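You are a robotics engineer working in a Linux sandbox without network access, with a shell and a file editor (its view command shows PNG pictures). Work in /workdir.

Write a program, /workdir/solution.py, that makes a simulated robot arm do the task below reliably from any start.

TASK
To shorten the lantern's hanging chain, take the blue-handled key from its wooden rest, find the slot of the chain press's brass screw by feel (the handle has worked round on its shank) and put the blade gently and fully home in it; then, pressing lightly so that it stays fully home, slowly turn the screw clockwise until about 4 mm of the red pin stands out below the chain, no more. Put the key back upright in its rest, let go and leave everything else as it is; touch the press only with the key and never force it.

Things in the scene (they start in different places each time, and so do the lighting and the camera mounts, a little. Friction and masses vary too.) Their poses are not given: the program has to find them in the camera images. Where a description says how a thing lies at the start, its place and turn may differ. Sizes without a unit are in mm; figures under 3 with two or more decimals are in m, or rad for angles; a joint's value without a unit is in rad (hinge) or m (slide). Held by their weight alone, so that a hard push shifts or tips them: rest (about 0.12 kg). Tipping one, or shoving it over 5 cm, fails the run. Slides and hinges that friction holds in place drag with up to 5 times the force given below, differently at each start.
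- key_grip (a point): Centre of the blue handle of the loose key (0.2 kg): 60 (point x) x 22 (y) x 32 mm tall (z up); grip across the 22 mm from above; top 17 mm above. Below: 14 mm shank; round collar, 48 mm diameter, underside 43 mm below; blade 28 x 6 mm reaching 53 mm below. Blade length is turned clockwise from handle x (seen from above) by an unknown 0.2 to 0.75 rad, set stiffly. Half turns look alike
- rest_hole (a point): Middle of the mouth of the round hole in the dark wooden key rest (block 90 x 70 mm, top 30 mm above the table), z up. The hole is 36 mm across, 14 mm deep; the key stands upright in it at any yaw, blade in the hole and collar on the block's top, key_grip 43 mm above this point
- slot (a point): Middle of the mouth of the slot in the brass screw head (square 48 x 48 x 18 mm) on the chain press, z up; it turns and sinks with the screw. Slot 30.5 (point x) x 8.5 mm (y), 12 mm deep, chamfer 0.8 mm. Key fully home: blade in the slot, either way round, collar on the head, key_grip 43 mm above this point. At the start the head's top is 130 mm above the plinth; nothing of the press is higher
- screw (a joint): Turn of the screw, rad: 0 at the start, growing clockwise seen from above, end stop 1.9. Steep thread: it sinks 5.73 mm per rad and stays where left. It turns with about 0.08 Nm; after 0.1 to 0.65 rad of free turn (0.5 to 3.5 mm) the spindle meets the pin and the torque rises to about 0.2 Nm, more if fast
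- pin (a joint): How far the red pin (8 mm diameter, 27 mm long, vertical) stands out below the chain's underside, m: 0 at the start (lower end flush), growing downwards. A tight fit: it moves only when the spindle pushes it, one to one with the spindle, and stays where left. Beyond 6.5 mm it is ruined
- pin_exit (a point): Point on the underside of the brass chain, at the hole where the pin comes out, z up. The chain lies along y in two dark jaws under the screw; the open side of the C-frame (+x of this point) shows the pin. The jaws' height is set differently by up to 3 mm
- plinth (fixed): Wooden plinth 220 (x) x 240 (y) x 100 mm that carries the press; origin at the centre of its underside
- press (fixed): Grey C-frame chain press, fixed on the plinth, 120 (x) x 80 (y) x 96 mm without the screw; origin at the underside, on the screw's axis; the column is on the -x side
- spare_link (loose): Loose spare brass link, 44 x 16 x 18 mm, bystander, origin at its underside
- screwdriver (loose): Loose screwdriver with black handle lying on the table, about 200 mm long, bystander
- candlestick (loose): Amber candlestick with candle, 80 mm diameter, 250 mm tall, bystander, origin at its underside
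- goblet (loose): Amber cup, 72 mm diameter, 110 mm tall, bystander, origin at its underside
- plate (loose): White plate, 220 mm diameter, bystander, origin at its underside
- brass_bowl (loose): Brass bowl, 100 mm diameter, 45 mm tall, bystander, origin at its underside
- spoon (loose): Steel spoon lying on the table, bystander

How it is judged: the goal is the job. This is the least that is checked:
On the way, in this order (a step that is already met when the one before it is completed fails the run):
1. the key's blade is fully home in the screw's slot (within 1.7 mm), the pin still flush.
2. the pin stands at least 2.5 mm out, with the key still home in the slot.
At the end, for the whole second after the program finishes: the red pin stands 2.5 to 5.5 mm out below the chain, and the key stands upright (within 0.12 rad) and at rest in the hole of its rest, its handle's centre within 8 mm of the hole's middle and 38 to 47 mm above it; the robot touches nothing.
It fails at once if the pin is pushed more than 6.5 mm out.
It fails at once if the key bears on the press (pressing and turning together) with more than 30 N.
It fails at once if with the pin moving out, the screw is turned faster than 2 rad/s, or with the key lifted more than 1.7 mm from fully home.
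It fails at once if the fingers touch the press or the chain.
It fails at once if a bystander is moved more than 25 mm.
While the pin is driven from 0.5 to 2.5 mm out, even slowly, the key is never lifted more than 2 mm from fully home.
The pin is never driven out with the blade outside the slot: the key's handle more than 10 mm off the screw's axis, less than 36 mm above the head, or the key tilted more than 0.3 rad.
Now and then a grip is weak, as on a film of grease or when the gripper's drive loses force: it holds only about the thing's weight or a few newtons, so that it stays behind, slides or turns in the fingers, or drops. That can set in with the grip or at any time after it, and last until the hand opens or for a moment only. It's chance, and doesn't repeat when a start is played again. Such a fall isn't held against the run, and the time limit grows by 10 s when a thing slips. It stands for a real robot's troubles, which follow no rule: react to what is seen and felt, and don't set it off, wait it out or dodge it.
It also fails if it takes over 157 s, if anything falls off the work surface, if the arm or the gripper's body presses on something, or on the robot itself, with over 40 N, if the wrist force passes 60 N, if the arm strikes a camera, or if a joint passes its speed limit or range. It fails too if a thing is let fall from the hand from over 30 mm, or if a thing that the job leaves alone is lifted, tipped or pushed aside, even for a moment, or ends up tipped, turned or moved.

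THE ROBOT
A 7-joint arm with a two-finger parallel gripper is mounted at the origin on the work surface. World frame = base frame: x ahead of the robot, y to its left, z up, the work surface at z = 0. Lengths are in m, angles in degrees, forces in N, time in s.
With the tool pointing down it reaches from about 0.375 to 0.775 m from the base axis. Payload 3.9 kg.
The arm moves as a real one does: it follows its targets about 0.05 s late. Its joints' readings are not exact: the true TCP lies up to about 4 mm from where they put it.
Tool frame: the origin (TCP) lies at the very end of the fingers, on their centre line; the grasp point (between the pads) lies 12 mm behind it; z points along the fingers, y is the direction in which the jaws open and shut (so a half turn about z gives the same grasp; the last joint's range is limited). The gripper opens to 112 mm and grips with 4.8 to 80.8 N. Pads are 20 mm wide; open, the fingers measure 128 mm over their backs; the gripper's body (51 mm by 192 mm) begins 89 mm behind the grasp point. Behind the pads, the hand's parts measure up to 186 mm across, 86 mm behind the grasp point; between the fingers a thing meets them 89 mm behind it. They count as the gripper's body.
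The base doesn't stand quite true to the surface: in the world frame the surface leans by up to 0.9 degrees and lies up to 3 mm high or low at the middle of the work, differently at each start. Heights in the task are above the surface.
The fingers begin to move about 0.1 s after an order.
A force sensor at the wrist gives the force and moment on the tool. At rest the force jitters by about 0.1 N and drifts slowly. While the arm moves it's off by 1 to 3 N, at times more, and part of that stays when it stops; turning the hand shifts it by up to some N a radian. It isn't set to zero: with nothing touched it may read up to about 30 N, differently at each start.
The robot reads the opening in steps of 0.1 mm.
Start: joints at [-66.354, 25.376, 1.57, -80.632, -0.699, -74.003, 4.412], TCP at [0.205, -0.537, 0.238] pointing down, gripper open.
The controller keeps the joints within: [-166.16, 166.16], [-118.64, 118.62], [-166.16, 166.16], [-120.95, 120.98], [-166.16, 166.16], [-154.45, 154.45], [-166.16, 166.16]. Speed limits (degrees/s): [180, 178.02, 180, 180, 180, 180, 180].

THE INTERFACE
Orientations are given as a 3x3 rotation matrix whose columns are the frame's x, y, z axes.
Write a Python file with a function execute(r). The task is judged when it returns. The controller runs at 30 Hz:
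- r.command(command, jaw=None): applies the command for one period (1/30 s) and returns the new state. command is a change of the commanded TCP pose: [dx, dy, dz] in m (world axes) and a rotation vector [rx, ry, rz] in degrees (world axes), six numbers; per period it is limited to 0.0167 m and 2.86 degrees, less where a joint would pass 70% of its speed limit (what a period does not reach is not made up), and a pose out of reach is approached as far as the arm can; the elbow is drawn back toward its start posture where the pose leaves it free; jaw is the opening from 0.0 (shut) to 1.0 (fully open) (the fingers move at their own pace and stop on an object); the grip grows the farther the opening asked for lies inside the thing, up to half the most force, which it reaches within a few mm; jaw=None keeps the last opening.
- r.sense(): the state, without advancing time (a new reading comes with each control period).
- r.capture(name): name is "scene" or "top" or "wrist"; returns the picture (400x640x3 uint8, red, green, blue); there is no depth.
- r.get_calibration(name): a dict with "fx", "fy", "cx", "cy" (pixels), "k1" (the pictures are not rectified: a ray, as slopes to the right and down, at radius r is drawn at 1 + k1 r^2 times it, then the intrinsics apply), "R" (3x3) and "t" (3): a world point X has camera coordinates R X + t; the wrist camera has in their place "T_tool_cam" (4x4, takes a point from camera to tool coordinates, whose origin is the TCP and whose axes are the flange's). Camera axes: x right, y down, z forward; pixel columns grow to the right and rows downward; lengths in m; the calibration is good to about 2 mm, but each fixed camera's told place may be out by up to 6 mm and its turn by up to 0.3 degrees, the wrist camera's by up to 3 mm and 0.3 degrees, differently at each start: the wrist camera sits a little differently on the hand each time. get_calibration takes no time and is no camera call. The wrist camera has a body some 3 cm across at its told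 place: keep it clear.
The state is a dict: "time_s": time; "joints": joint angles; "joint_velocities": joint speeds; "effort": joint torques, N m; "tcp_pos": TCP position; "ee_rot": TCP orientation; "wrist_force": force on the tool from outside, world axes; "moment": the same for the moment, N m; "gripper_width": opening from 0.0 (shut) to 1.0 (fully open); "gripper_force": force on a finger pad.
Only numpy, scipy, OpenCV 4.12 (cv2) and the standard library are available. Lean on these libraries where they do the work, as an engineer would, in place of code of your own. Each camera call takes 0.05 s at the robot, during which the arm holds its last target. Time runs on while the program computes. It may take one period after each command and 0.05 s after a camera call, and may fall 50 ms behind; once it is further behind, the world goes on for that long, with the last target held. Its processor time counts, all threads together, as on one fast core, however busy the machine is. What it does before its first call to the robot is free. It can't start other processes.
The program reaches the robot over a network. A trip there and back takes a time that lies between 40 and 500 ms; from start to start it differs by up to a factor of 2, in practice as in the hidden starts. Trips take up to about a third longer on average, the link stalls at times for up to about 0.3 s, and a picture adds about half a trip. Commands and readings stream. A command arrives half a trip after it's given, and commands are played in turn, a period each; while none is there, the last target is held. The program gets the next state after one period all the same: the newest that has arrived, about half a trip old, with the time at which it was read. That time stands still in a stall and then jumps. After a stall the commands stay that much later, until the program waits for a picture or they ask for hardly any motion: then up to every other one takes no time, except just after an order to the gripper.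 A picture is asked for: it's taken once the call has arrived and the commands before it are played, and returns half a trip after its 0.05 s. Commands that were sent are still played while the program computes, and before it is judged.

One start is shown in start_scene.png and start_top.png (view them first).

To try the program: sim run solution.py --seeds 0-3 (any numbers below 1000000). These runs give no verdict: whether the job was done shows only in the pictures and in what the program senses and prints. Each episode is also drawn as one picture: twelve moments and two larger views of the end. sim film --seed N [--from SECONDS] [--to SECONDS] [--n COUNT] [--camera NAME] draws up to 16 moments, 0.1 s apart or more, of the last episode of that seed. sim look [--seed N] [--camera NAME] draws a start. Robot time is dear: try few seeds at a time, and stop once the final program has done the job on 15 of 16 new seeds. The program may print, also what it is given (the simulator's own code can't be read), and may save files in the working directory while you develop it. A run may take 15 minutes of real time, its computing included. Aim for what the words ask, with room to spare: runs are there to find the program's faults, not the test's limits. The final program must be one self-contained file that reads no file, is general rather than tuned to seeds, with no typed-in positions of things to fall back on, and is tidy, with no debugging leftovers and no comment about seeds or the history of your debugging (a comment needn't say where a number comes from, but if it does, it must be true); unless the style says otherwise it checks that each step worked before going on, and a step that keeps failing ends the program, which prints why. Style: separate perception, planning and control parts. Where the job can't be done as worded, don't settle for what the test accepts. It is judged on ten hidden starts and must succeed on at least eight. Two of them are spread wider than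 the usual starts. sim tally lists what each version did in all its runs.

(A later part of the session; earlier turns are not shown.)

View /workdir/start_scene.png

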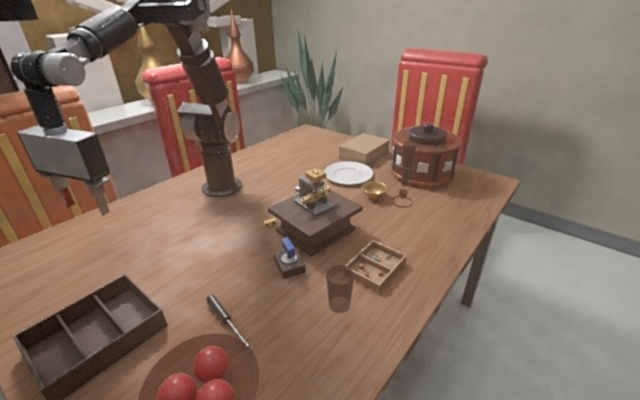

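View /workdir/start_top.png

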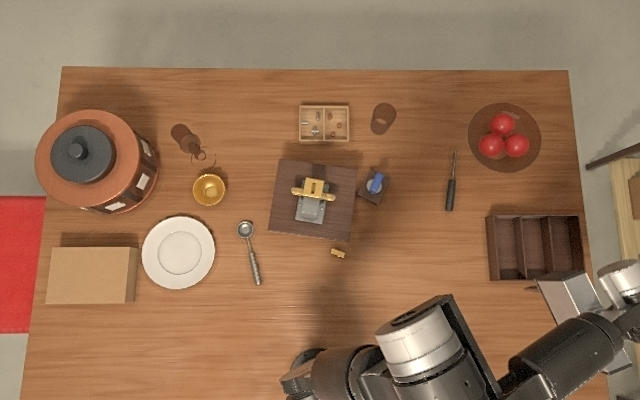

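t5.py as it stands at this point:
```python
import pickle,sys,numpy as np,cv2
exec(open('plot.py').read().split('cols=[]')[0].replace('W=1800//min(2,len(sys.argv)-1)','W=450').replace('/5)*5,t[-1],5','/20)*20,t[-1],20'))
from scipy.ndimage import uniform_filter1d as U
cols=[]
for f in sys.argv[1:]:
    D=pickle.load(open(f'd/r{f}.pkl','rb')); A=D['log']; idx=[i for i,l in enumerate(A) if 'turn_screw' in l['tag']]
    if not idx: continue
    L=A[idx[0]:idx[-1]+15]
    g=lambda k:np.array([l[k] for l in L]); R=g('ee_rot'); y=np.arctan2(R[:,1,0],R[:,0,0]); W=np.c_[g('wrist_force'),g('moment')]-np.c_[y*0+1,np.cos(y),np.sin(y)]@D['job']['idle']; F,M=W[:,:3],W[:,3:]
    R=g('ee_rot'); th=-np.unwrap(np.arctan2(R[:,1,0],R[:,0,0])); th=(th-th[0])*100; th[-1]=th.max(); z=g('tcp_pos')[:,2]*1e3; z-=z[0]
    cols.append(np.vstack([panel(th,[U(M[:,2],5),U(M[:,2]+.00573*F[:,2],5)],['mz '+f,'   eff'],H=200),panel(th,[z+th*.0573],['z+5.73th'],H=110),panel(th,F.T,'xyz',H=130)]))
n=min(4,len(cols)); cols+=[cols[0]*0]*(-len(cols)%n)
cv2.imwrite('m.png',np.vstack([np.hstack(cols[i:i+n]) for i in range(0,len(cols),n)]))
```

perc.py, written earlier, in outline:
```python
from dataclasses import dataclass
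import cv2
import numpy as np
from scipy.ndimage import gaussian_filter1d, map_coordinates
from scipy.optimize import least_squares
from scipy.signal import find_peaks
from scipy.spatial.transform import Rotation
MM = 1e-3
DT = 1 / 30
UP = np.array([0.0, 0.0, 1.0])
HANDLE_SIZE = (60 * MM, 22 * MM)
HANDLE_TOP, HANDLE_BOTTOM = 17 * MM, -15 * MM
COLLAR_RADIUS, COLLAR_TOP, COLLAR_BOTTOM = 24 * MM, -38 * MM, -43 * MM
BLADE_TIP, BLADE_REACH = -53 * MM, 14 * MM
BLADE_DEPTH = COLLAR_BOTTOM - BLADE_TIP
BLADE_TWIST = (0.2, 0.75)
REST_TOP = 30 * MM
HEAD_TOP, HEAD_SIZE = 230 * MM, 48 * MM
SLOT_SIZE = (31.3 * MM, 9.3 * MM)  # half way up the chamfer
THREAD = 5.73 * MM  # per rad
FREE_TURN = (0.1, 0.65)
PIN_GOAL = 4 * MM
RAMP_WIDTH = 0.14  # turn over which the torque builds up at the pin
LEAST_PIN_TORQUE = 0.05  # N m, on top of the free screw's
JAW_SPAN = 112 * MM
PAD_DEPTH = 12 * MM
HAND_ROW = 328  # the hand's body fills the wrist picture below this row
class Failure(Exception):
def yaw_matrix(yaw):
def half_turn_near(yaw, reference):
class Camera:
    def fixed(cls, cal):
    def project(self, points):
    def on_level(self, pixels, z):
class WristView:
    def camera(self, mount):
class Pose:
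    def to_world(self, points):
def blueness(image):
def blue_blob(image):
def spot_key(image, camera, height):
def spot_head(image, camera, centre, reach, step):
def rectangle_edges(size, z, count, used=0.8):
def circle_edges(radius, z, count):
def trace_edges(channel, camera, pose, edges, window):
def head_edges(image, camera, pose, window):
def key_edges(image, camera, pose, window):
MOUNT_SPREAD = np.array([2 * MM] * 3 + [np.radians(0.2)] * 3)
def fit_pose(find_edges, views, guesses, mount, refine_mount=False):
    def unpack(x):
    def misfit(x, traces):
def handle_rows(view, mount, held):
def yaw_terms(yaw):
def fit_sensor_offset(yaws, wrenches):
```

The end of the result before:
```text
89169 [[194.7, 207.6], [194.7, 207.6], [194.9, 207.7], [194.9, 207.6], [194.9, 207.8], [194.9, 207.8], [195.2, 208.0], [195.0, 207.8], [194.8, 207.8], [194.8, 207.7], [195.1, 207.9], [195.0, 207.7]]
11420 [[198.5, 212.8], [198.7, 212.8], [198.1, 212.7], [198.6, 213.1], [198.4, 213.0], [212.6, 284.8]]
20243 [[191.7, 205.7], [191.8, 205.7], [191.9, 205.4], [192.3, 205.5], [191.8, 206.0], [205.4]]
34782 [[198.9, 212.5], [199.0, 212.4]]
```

```bash
cd /workdir; time sim run dev.py --seeds 100-105 > out.txt; grep -v "rows\|printed\|drawn\|held" out.txt | cut -c1-150; python3 t5.py $(awk '/ log /{print $2}' out.txt)
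```

View /workdir/m.png

```text
seed 100: ran (93.95 s, 0.12 s of it while the program computed)
  peaks (forces smoothed over 0.04 s; joint_speed as a share of its limit): {'wrist_N': 15.37, 'joint_speed': 0.45}
      12.3 s  slot at [520.  -44.6 224.9] mm, yaw 0.160 70.5
      24.6 s  key at [ 420.9 -309.2   70.2] mm, yaw 0.351 59.5
      41.3 s  probe 0.255 [0.2334 0.0347 0.9308] [-0.5877  0.4761  7.4596  0.1286  0.1861  0.0108]
      46.7 s  probe 0.365 [ 0.1825  0.0149 -0.11  ] [-0.8417  0.4781  6.7424  0.0782  0.2143 -0.0091]
      58.0 s  home 0.22 at 0.475 0.0 [-0.8367 -0.7185  7.467  -0.0821  0.29    0.0292]
      74.7 s  pin met at 0.26 rad and driven out 4.0 mm  0.960 0.893 -0.002
      89.1 s  rest True [ 0.1685 -0.0727 -0.0935]
      92.3 s  end [-0.0535  0.2735  0.4198] [2.6743 0.7926 0.    ] 71.0
      92.3 s  done
    log 4456
seed 101: ran (86.98 s, 0.13 s of it while the program computed)
  peaks (forces smoothed over 0.04 s; joint_speed as a share of its limit): {'wrist_N': 10.45, 'joint_speed': 0.45}
      13.0 s  slot at [470.8  81.1 223.1] mm, yaw -0.053 50.0
      24.0 s  key at [ 615.4 -297.1   71.9] mm, yaw -0.052 69.0
      48.5 s  home 1.80 at 0.255 0.001 [-0.45    0.0902  7.5768 -0.1405  0.023   0.0038]
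      66.9 s  pin met at 0.34 rad and driven out 4.0 mm  1.038 0.951 0.089
      82.1 s  rest True [ 0.2373 -0.151  -0.0969]
      85.3 s  end [ 0.7548 -0.153   1.0549] [ 2.9853 -0.5295  0.    ] 70.0
      85.3 s  done
    log 19501
seed 102: ran (86.16 s, 0.17 s of it while the program computed)
  peaks (forces smoothed over 0.04 s; joint_speed as a share of its limit): {'wrist_N': 20.07, 'joint_speed': 0.55}
      11.4 s  slot at [573.2  60.5 218.4] mm, yaw -0.003 41.5
      21.4 s  key at [ 558.6 -200.6   60.7] mm, yaw 0.787 58.5
      45.3 s  home 1.37 at 0.255 0.001 [-0.6093  0.9334  5.5149  0.2086  0.2099 -0.0086]
      67.8 s  pin met at 0.68 rad and driven out 4.0 mm  1.378 1.371 0.024
      82.0 s  rest True [ 0.028  -0.0056 -0.0739]
      84.6 s  end [1.1899 0.9604 3.6002] [ 0.1088 -0.1462  0.    ] 71.0
      84.6 s  done
    log 11871
seed 103: ran (85.96 s, 0.17 s of it while the program computed)
  peaks (forces smoothed over 0.04 s; joint_speed as a share of its limit): {'wrist_N': 12.62, 'joint_speed': 0.44}
      12.5 s  slot at [570.7 117.8 221.9] mm, yaw 0.230 47.5
      24.3 s  key at [ 469.5 -188.4   66.3] mm, yaw -0.214 62.0
      47.5 s  home 1.73 at 0.255 0.001 [-0.9466  1.0357  7.145   0.2406  0.2548  0.0061]
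      67.0 s  pin met at 0.52 rad and driven out 4.0 mm  1.221 1.138 0.050
      81.4 s  rest True [ 0.3167 -0.2176 -0.3411]
      84.3 s  end [ 0.6284 -0.3986 -2.5781] [ 3.9356 -1.6807  0.    ] 77.0
      84.3 s  done
    log 15720
seed 104: ran (87.83 s, 0.13 s of it while the program computed)
  peaks (forces smoothed over 0.04 s; joint_speed as a share of its limit): {'wrist_N': 11.25, 'joint_speed': 0.59}
      11.7 s  slot at [541.5 164.  225.5] mm, yaw -0.164 59.0
      21.5 s  key at [ 596.4 -101.7   68. ] mm, yaw 0.247 62.5
      35.9 s  probe 0.255 [0.1925 0.0592 1.5204] [0.0888 0.4188 7.271  0.1203 0.0113 0.0058]
      47.6 s  home 0.26 at 0.365 0.0 [-0.6732 -1.7697  5.9034 -0.4132  0.1448  0.036 ]
      69.6 s  pin met at 0.72 rad and driven out 4.0 mm  1.418 1.241 0.006
      83.7 s  rest True [ 0.2448 -0.041  -0.0926]
      86.3 s  end [ 0.5187 -0.2406  0.0012] [ 3.3404 -0.0274  0.    ] 70.0
      86.3 s  done
    log 4631
seed 105: ran (102.81 s, 0.14 s of it while the program computed)
  peaks (forces smoothed over 0.04 s; joint_speed as a share of its limit): {'wrist_N': 13.29, 'joint_speed': 0.44}
      12.7 s  slot at [568.1  68.3 226.9] mm, yaw 0.040 66.0
      24.8 s  key at [ 550.5 -378.2   72.7] mm, yaw 0.705 75.0
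      41.2 s  probe 0.255 [ 0.4318 -0.0507  2.1212] [ 1.0578  0.6675 11.8971  0.197  -0.2883 -0.0037]
      46.7 s  probe 0.365 [ 0.2345 -0.1632  0.0423] [-0.9558  0.4314  6.9633  0.0943  0.2119 -0.002 ]
      52.3 s  probe 0.475 [ 0.119  -0.0701 -0.0887] [-0.4141  0.1309  6.8037  0.0653  0.1118  0.0101]
      63.5 s  home 0.22 at 0.585 0.0 [-0.6079  1.3662  5.7723  0.3527  0.1747  0.0388]
      82.2 s  pin met at 0.48 rad and driven out 4.0 mm  1.180 1.087 -0.009
      97.3 s  rest True [ 0.192  -0.1896 -0.0477]
     101.2 s  end [4.3467 3.1244 1.3181] [3.7818 2.215  0.    ] 50.0
     101.2 s  done
    log 11915
6 run

real	7m22.868s
user	0m0.048s
sys	0m0.025s
```

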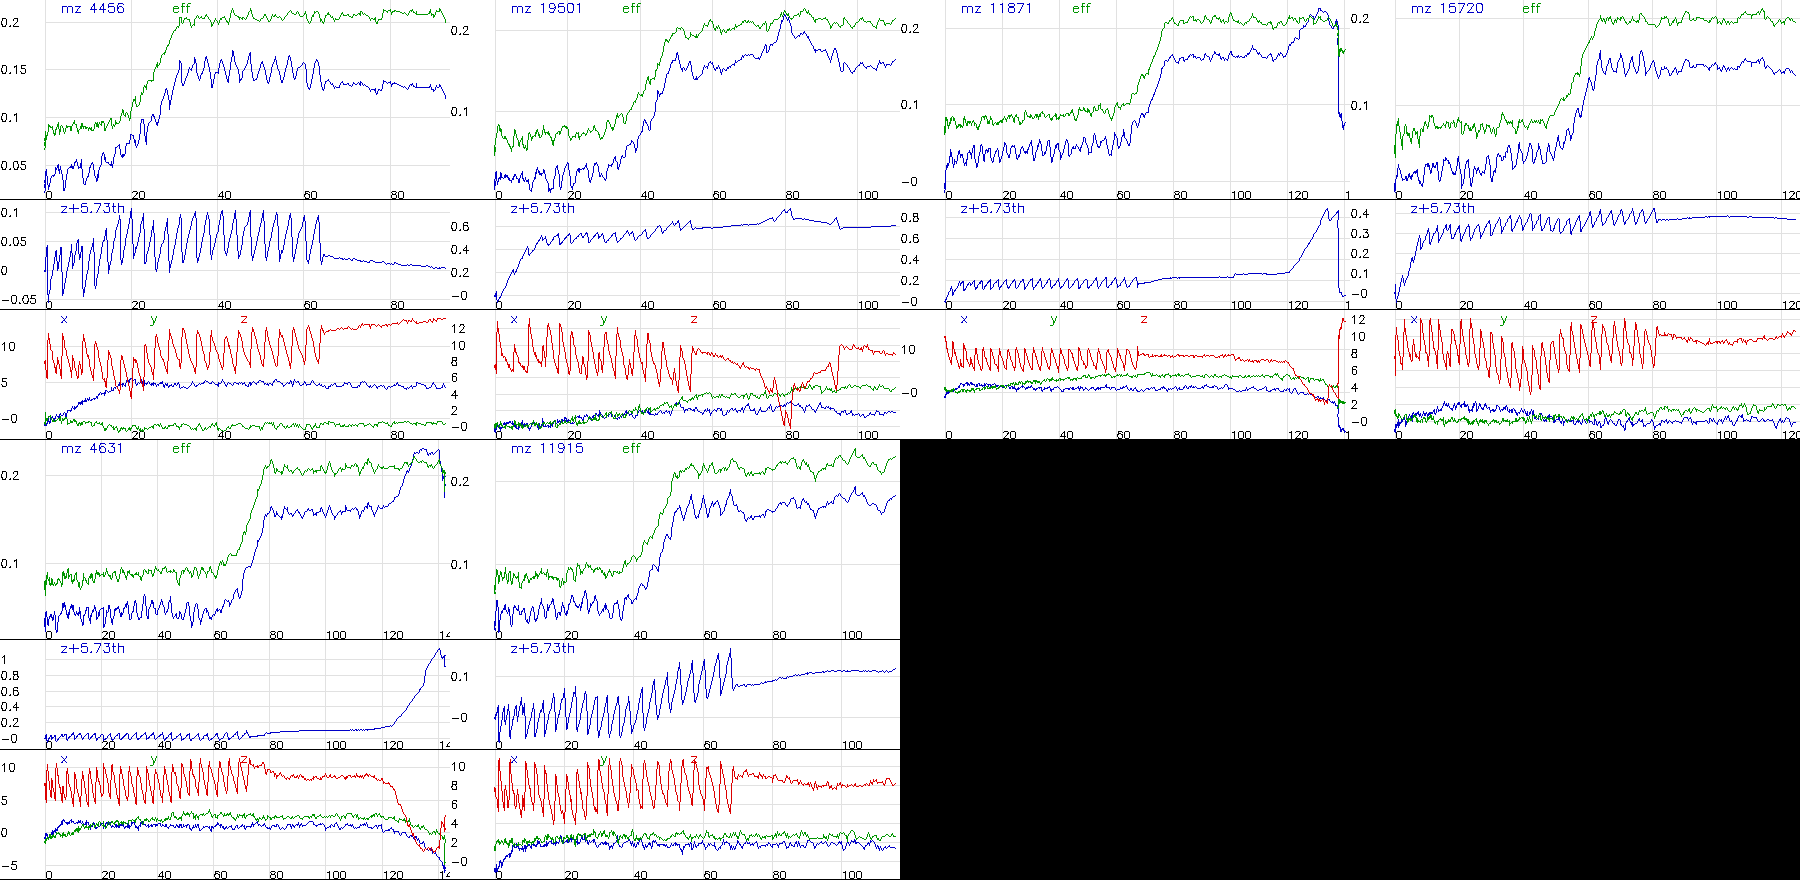

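```bash
cd /workdir; grep held out.txt; cat > t11.py <<'E'
from perc import *
import perc,pickle,sys
np.set_printoptions(precision=2,suppress=True,linewidth=160)
def steady(D,tag):
    P=[p for p in D['pics'] if p[0]=='wrist' and tag in p[3]]; out=[]
    for a,b in zip(P,P[1:]+[None]):
        if b is None or np.abs(a[2]['ee_rot']-b[2]['ee_rot']).max()>.3 or np.linalg.norm(a[2]['tcp_pos']-b[2]['tcp_pos'])>.02: out.append(WristView(a[1],D['cal']['wrist'],a[2]['tcp_pos'],a[2]['ee_rot']))
    return out
if __name__=='__main__':
  tiles=[]
  for f in sys.argv[1:]:
    D=pickle.load(open(f'd/r{f}.pkl','rb')); m=D['job']['mount']; h=Pose(*D['job']['slot']); k=Pose(*D['job']['rest'])
    print(f,m[:3]*1e3,np.degrees(m[3:]))
    for v,P,fe in [(v,h,head_edges) for v in steady(D,'locate_slot_and_key/measure')[:2]]+[(v,k,key_edges) for v in steady(D,'locate_key')[:1]+steady(D,'return_key')[-1:]]:
        c=v.camera(m); u0,v0=(c.project(P.pos)-[56,56]).astype(int)
        im=cv2.resize(v.image[v0:v0+112,u0:u0+112,::-1],None,fx=4,fy=4,interpolation=cv2.INTER_CUBIC)
        for pts,px,nn in fe(v.image,c,P,3):
            e=np.sum((px-c.project(P.to_world(pts)))*nn,1); print('   n %d out %.2f sd %.2f'%(len(e),np.median(e),e.std()),end='')
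            for a,b in zip(c.project(P.to_world(pts)),px):
                cv2.circle(im,tuple(((b-[u0,v0]+.5)*4).astype(int)),1,(0,0,255),-1);cv2.circle(im,tuple(((a-[u0,v0]+.5)*4).astype(int)),1,(255,0,0),-1)
        tiles.append(im); print()
  cv2.imwrite('m.png',np.vstack([np.hstack(tiles[i:i+4]) for i in range(0,len(tiles),4)][:3]))
E
python3 t11.py 11871 15720 11915 19501; python3 - <<'E'
import pickle,numpy as np
np.set_printoptions(precision=2,suppress=True,linewidth=160)
for f in (4631,4456):
  L=[l for l in pickle.load(open(f'd/r{f}.pkl','rb'))['log'] if 'turn_screw' in l['tag']]
  for l in L[::30]: print('%.1f'%l['time_s'],l['joints']-L[0]['joints'],l['effort'].round(1),(l['tcp_pos']-L[0]['tcp_pos'])*1e3,(l['cp']-L[0]['cp'])*1e3)
E
```

View /workdir/m.png

```text
      30.7 s  held [ -0.1312  -0.     -11.8748] [200.6 214.8] [ 0.0377 -0.4254  0.4847]
      29.6 s  held [ -0.0093   0.     -11.96  ] [198.2 213.5] [ 0.1035 -0.4365  0.4952]
      27.3 s  held [ -0.1378  -0.     -11.7637] [194.7 209.5] [ 0.0529 -0.4364  0.3633]
      29.3 s  held [ -0.3376   0.     -11.8557] [198.3 213.3] [ 0.0727 -0.4108  0.4498]
      26.8 s  held [ -0.3656  -0.     -11.6697] [198.8 213.1] [-0.0071 -0.4231  0.2467]
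      31.1 s  held [  0.0717  -0.     -11.8304] [195.8 209. ] [ 0.0989 -0.3065  0.4263]
11871 [-1.05  0.76 -0.  ] [-0.04  0.15 -0.01]
   n 72 out 0.12 sd 1.09   n 24 out -0.19 sd 0.41
   n 71 out 0.50 sd 1.20   n 24 out -0.12 sd 0.41
   n 56 out 0.37 sd 0.36   n 34 out -0.25 sd 1.03
   n 56 out 0.62 sd 0.54   n 32 out -0.37 sd 0.98
15720 [ 0.63 -0.09  0.  ] [0.03 0.25 0.  ]
   n 69 out 0.25 sd 1.06   n 24 out 0.12 sd 0.61
   n 71 out 0.00 sd 0.83   n 24 out -0.31 sd 0.51
   n 39 out 0.13 sd 0.44   n 27 out 0.37 sd 0.61
   n 56 out 0.19 sd 1.04   n 32 out -1.00 sd 1.31
11915 [-0.98 -1.64 -0.  ] [0.05 0.13 0.02]
   n 69 out 0.00 sd 0.93   n 22 out -0.31 sd 0.48
   n 68 out 0.00 sd 0.67   n 24 out -0.25 sd 0.43
   n 49 out 0.25 sd 0.38   n 34 out -0.56 sd 0.58
   n 50 out 0.38 sd 0.57   n 32 out -0.50 sd 0.35
19501 [0.55 0.27 0.  ] [-0.06  0.25 -0.  ]
   n 69 out 0.25 sd 0.84   n 24 out 0.12 sd 0.48
   n 71 out -0.25 sd 1.08   n 24 out 0.00 sd 0.29
   n 56 out 0.25 sd 0.24   n 25 out 0.00 sd 1.10
   n 56 out 0.44 sd 0.38   n 32 out -1.06 sd 1.01
48.2 [0. 0. 0. 0. 0. 0. 0.] [ 10.6 -11.9  -6.6   6.    0.4   1.8  -0.4] [0. 0. 0.] [0. 0. 0.]
49.2 [ 0.08  0.01 -0.09  0.    0.    0.    0.36] [  9.8 -13.   -6.8   5.6   1.    1.9   0.5] [-0.07 -0.05 -0.04] [-0.28 -0.08 -0.01]
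50.2 [ 0.28  0.04 -0.4  -0.01  0.13  0.07  2.34] [  9.5 -11.6  -7.    5.2   1.6   1.3   0.5] [-0.23 -0.2  -0.27] [-0.63 -0.19 -0.05]
51.2 [ 0.46  0.06 -0.65 -0.03  0.25  0.07  4.5 ] [  9.4 -11.7  -7.2   5.2   1.7   0.9   0.6] [-0.71 -0.21 -0.47] [-0.83 -0.25 -0.17]
52.2 [ 0.6   0.08 -0.85 -0.03  0.35  0.07  6.85] [  9.4 -11.4  -7.5   5.3   1.4   1.    0.6] [-1.07 -0.19 -0.65] [-0.9  -0.27 -0.41]
53.2 [ 0.71  0.12 -1.01 -0.03  0.4   0.11  9.23] [  8.9 -11.8  -7.9   5.5   1.3   1.    0.6] [-1.04 -0.22 -0.93] [-0.89 -0.27 -0.7 ]
54.2 [ 0.8   0.16 -1.15 -0.02  0.46  0.15 11.65] [  8.6 -11.9  -7.9   6.    1.1   1.    0.5] [-0.98 -0.24 -1.23] [-0.89 -0.27 -0.96]
55.2 [ 0.9   0.19 -1.28 -0.03  0.5   0.17 14.55] [  8.6 -11.1  -8.4   6.5   1.3   1.    0.6] [-1.06 -0.26 -1.43] [-0.89 -0.27 -1.2 ]
56.2 [ 0.98  0.23 -1.41 -0.03  0.56  0.2  17.67] [  8.5 -11.6  -8.5   7.4   1.1   1.    0.6] [-1.11 -0.28 -1.77] [-0.84 -0.25 -1.51]
57.2 [ 1.07  0.27 -1.54 -0.03  0.6   0.24 21.04] [  8.4 -11.6  -8.6   8.6   1.    0.9   0.6] [-1.06 -0.27 -2.12] [-0.77 -0.23 -1.86]
58.2 [ 1.16  0.31 -1.66 -0.03  0.65  0.28 24.61] [  8.3 -11.3  -8.6   9.9   0.9   0.9   0.6] [-1.   -0.27 -2.48] [-0.69 -0.21 -2.22]
59.2 [ 1.25  0.36 -1.79 -0.03  0.7   0.3  28.43] [  8.2 -10.9  -8.8  11.2   0.9   1.    0.6] [-1.05 -0.28 -2.86] [-0.62 -0.17 -2.58]
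60.2 [ 1.34  0.4  -1.92 -0.03  0.74  0.34 32.56] [  8.  -11.2  -9.   12.9   0.9   1.    0.6] [-1.02 -0.26 -3.25] [-0.56 -0.12 -2.95]
61.2 [ 1.45  0.47 -2.07 -0.02  0.79  0.38 37.07] [  7.9 -11.4  -8.9  14.6   1.    1.    0.6] [-0.94 -0.31 -3.77] [-0.49 -0.07 -3.34]
62.2 [ 1.55  0.52 -2.22 -0.02  0.87  0.42 41.79] [  8.2 -11.5  -8.7  16.2   0.8   1.    0.6] [-0.95 -0.28 -4.22] [-0.44 -0.03 -3.74]
63.2 [ 1.66  0.59 -2.38 -0.    0.93  0.44 46.78] [  8.1 -12.4  -8.8  15.8   0.8   1.1   0.7] [-0.94 -0.23 -4.67] [-0.41 -0.01 -4.11]
64.2 [ 1.78  0.66 -2.56 -0.    1.01  0.5  52.39] [  8.1 -12.6  -8.8  16.1   0.8   1.    0.7] [-0.9  -0.21 -5.22] [-0.31  0.04 -4.58]
65.2 [ 1.88  0.72 -2.7  -0.    1.07  0.54 57.97] [  8.1 -12.6  -8.9  16.5   0.8   1.1   0.7] [-0.91 -0.19 -5.78] [-0.14  0.11 -5.07]
66.2 [ 1.95  0.79 -2.81 -0.    1.11  0.57 63.72] [  8.1 -12.6  -8.9  16.9   0.8   1.1   0.7] [-0.88 -0.17 -6.35] [ 0.    0.17 -5.55]
67.2 [ 2.01  0.84 -2.88 -0.01  1.12  0.6  69.47] [  7.9 -13.4  -9.1  16.5   1.1   1.2   0.7] [-0.8  -0.17 -6.88] [ 0.    0.19 -6.04]
68.2 [ 2.06  0.85 -2.94 -0.02  1.16  0.67 75.2 ] [  8.4 -17.5  -8.8  22.3   0.7   1.9   0.7] [-0.63  0.01 -7.03] [ 0.    0.19 -6.81]
69.2 [ 2.06  0.87 -2.99  0.    1.21  0.75 80.35] [  4.6 -17.8  -3.3  17.7  -0.6   3.4   0.7] [-0.08  0.05 -7.1 ] [-0.03  0.19 -7.53]
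59.0 [0. 0. 0. 0. 0. 0. 0.] [10.3 -7.7 -7.7  5.7  1.5  1.9 -0.5] [0. 0. 0.] [0. 0. 0.]
60.0 [ 0.04  0.   -0.07 -0.    0.03  0.02  0.04] [ 9.5 -7.5 -6.9  5.6  1.4  1.7  0.6] [-0.02 -0.08  0.01] [-0.3   0.03  0.  ]
60.9 [ 0.25  0.02 -0.33 -0.02  0.09  0.08  1.83] [ 9.7 -6.8 -7.   5.   1.7  1.5  0.5] [-0.17 -0.08 -0.17] [-0.68  0.06 -0.02]
62.0 [ 0.44  0.04 -0.58 -0.04  0.18  0.14  4.15] [ 9.8 -6.8 -7.   4.3  1.6  0.8  0.6] [-0.36 -0.03 -0.38] [-0.92  0.08 -0.08]
63.0 [ 0.58  0.08 -0.78 -0.05  0.26  0.14  6.4 ] [10.  -8.5 -6.8  4.2  1.8  0.2  0.5] [-0.67 -0.03 -0.69] [-1.01  0.09 -0.27]
63.9 [ 0.7   0.11 -0.92 -0.05  0.3   0.15  8.78] [10.  -7.9 -7.   3.9  1.9 -0.   0.6] [-0.87 -0.01 -0.86] [-0.99  0.09 -0.51]
65.0 [ 0.8   0.15 -1.06 -0.05  0.33  0.15 11.59] [ 9.9 -8.4 -7.   3.7  2.2 -0.1  0.6] [-1.03 -0.04 -1.16] [-0.81  0.08 -0.87]
66.0 [ 0.9   0.19 -1.19 -0.04  0.37  0.19 14.47] [ 9.9 -7.3 -6.9  4.5  2.3 -0.1  0.6] [-0.96 -0.02 -1.48] [-0.66  0.08 -1.16]
67.0 [ 0.98  0.22 -1.3  -0.05  0.41  0.23 17.54] [ 9.9 -5.9 -7.1  5.   2.2 -0.2  0.7] [-0.95  0.02 -1.7 ] [-0.58  0.08 -1.33]
68.0 [ 1.07  0.26 -1.41 -0.05  0.45  0.25 20.83] [ 9.9 -6.4 -7.   5.6  2.2 -0.2  0.7] [-0.99  0.04 -2.05] [-0.48  0.08 -1.57]
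69.0 [ 1.15  0.31 -1.52 -0.05  0.49  0.28 24.44] [ 9.9 -6.3 -7.1  6.2  2.2 -0.2  0.6] [-0.95  0.04 -2.41] [-0.34  0.08 -1.85]
70.0 [ 1.24  0.36 -1.64 -0.05  0.53  0.31 28.35] [ 9.9 -5.9 -7.1  6.8  2.2 -0.1  0.7] [-1.    0.06 -2.79] [-0.18  0.08 -2.17]
71.0 [ 1.34  0.42 -1.76 -0.04  0.56  0.34 32.49] [ 9.7 -7.1 -7.1  7.3  2.3 -0.1  0.7] [-0.93  0.04 -3.28] [ 0.    0.07 -2.55]
72.0 [ 1.44  0.48 -1.89 -0.04  0.59  0.38 36.92] [ 9.6 -6.7 -7.2  7.8  2.3 -0.1  0.6] [-0.9   0.05 -3.72] [ 0.2   0.06 -2.96]
72.9 [ 1.53  0.54 -2.02 -0.04  0.65  0.42 41.34] [ 9.7 -6.4 -7.1  8.2  2.1 -0.   0.7] [-0.88  0.09 -4.17] [ 0.41  0.06 -3.42]
73.9 [ 1.64  0.6  -2.16 -0.04  0.7   0.46 46.36] [ 9.7 -6.2 -7.1  8.6  2.1  0.1  0.6] [-0.86  0.1  -4.69] [ 0.61  0.05 -3.9 ]
```

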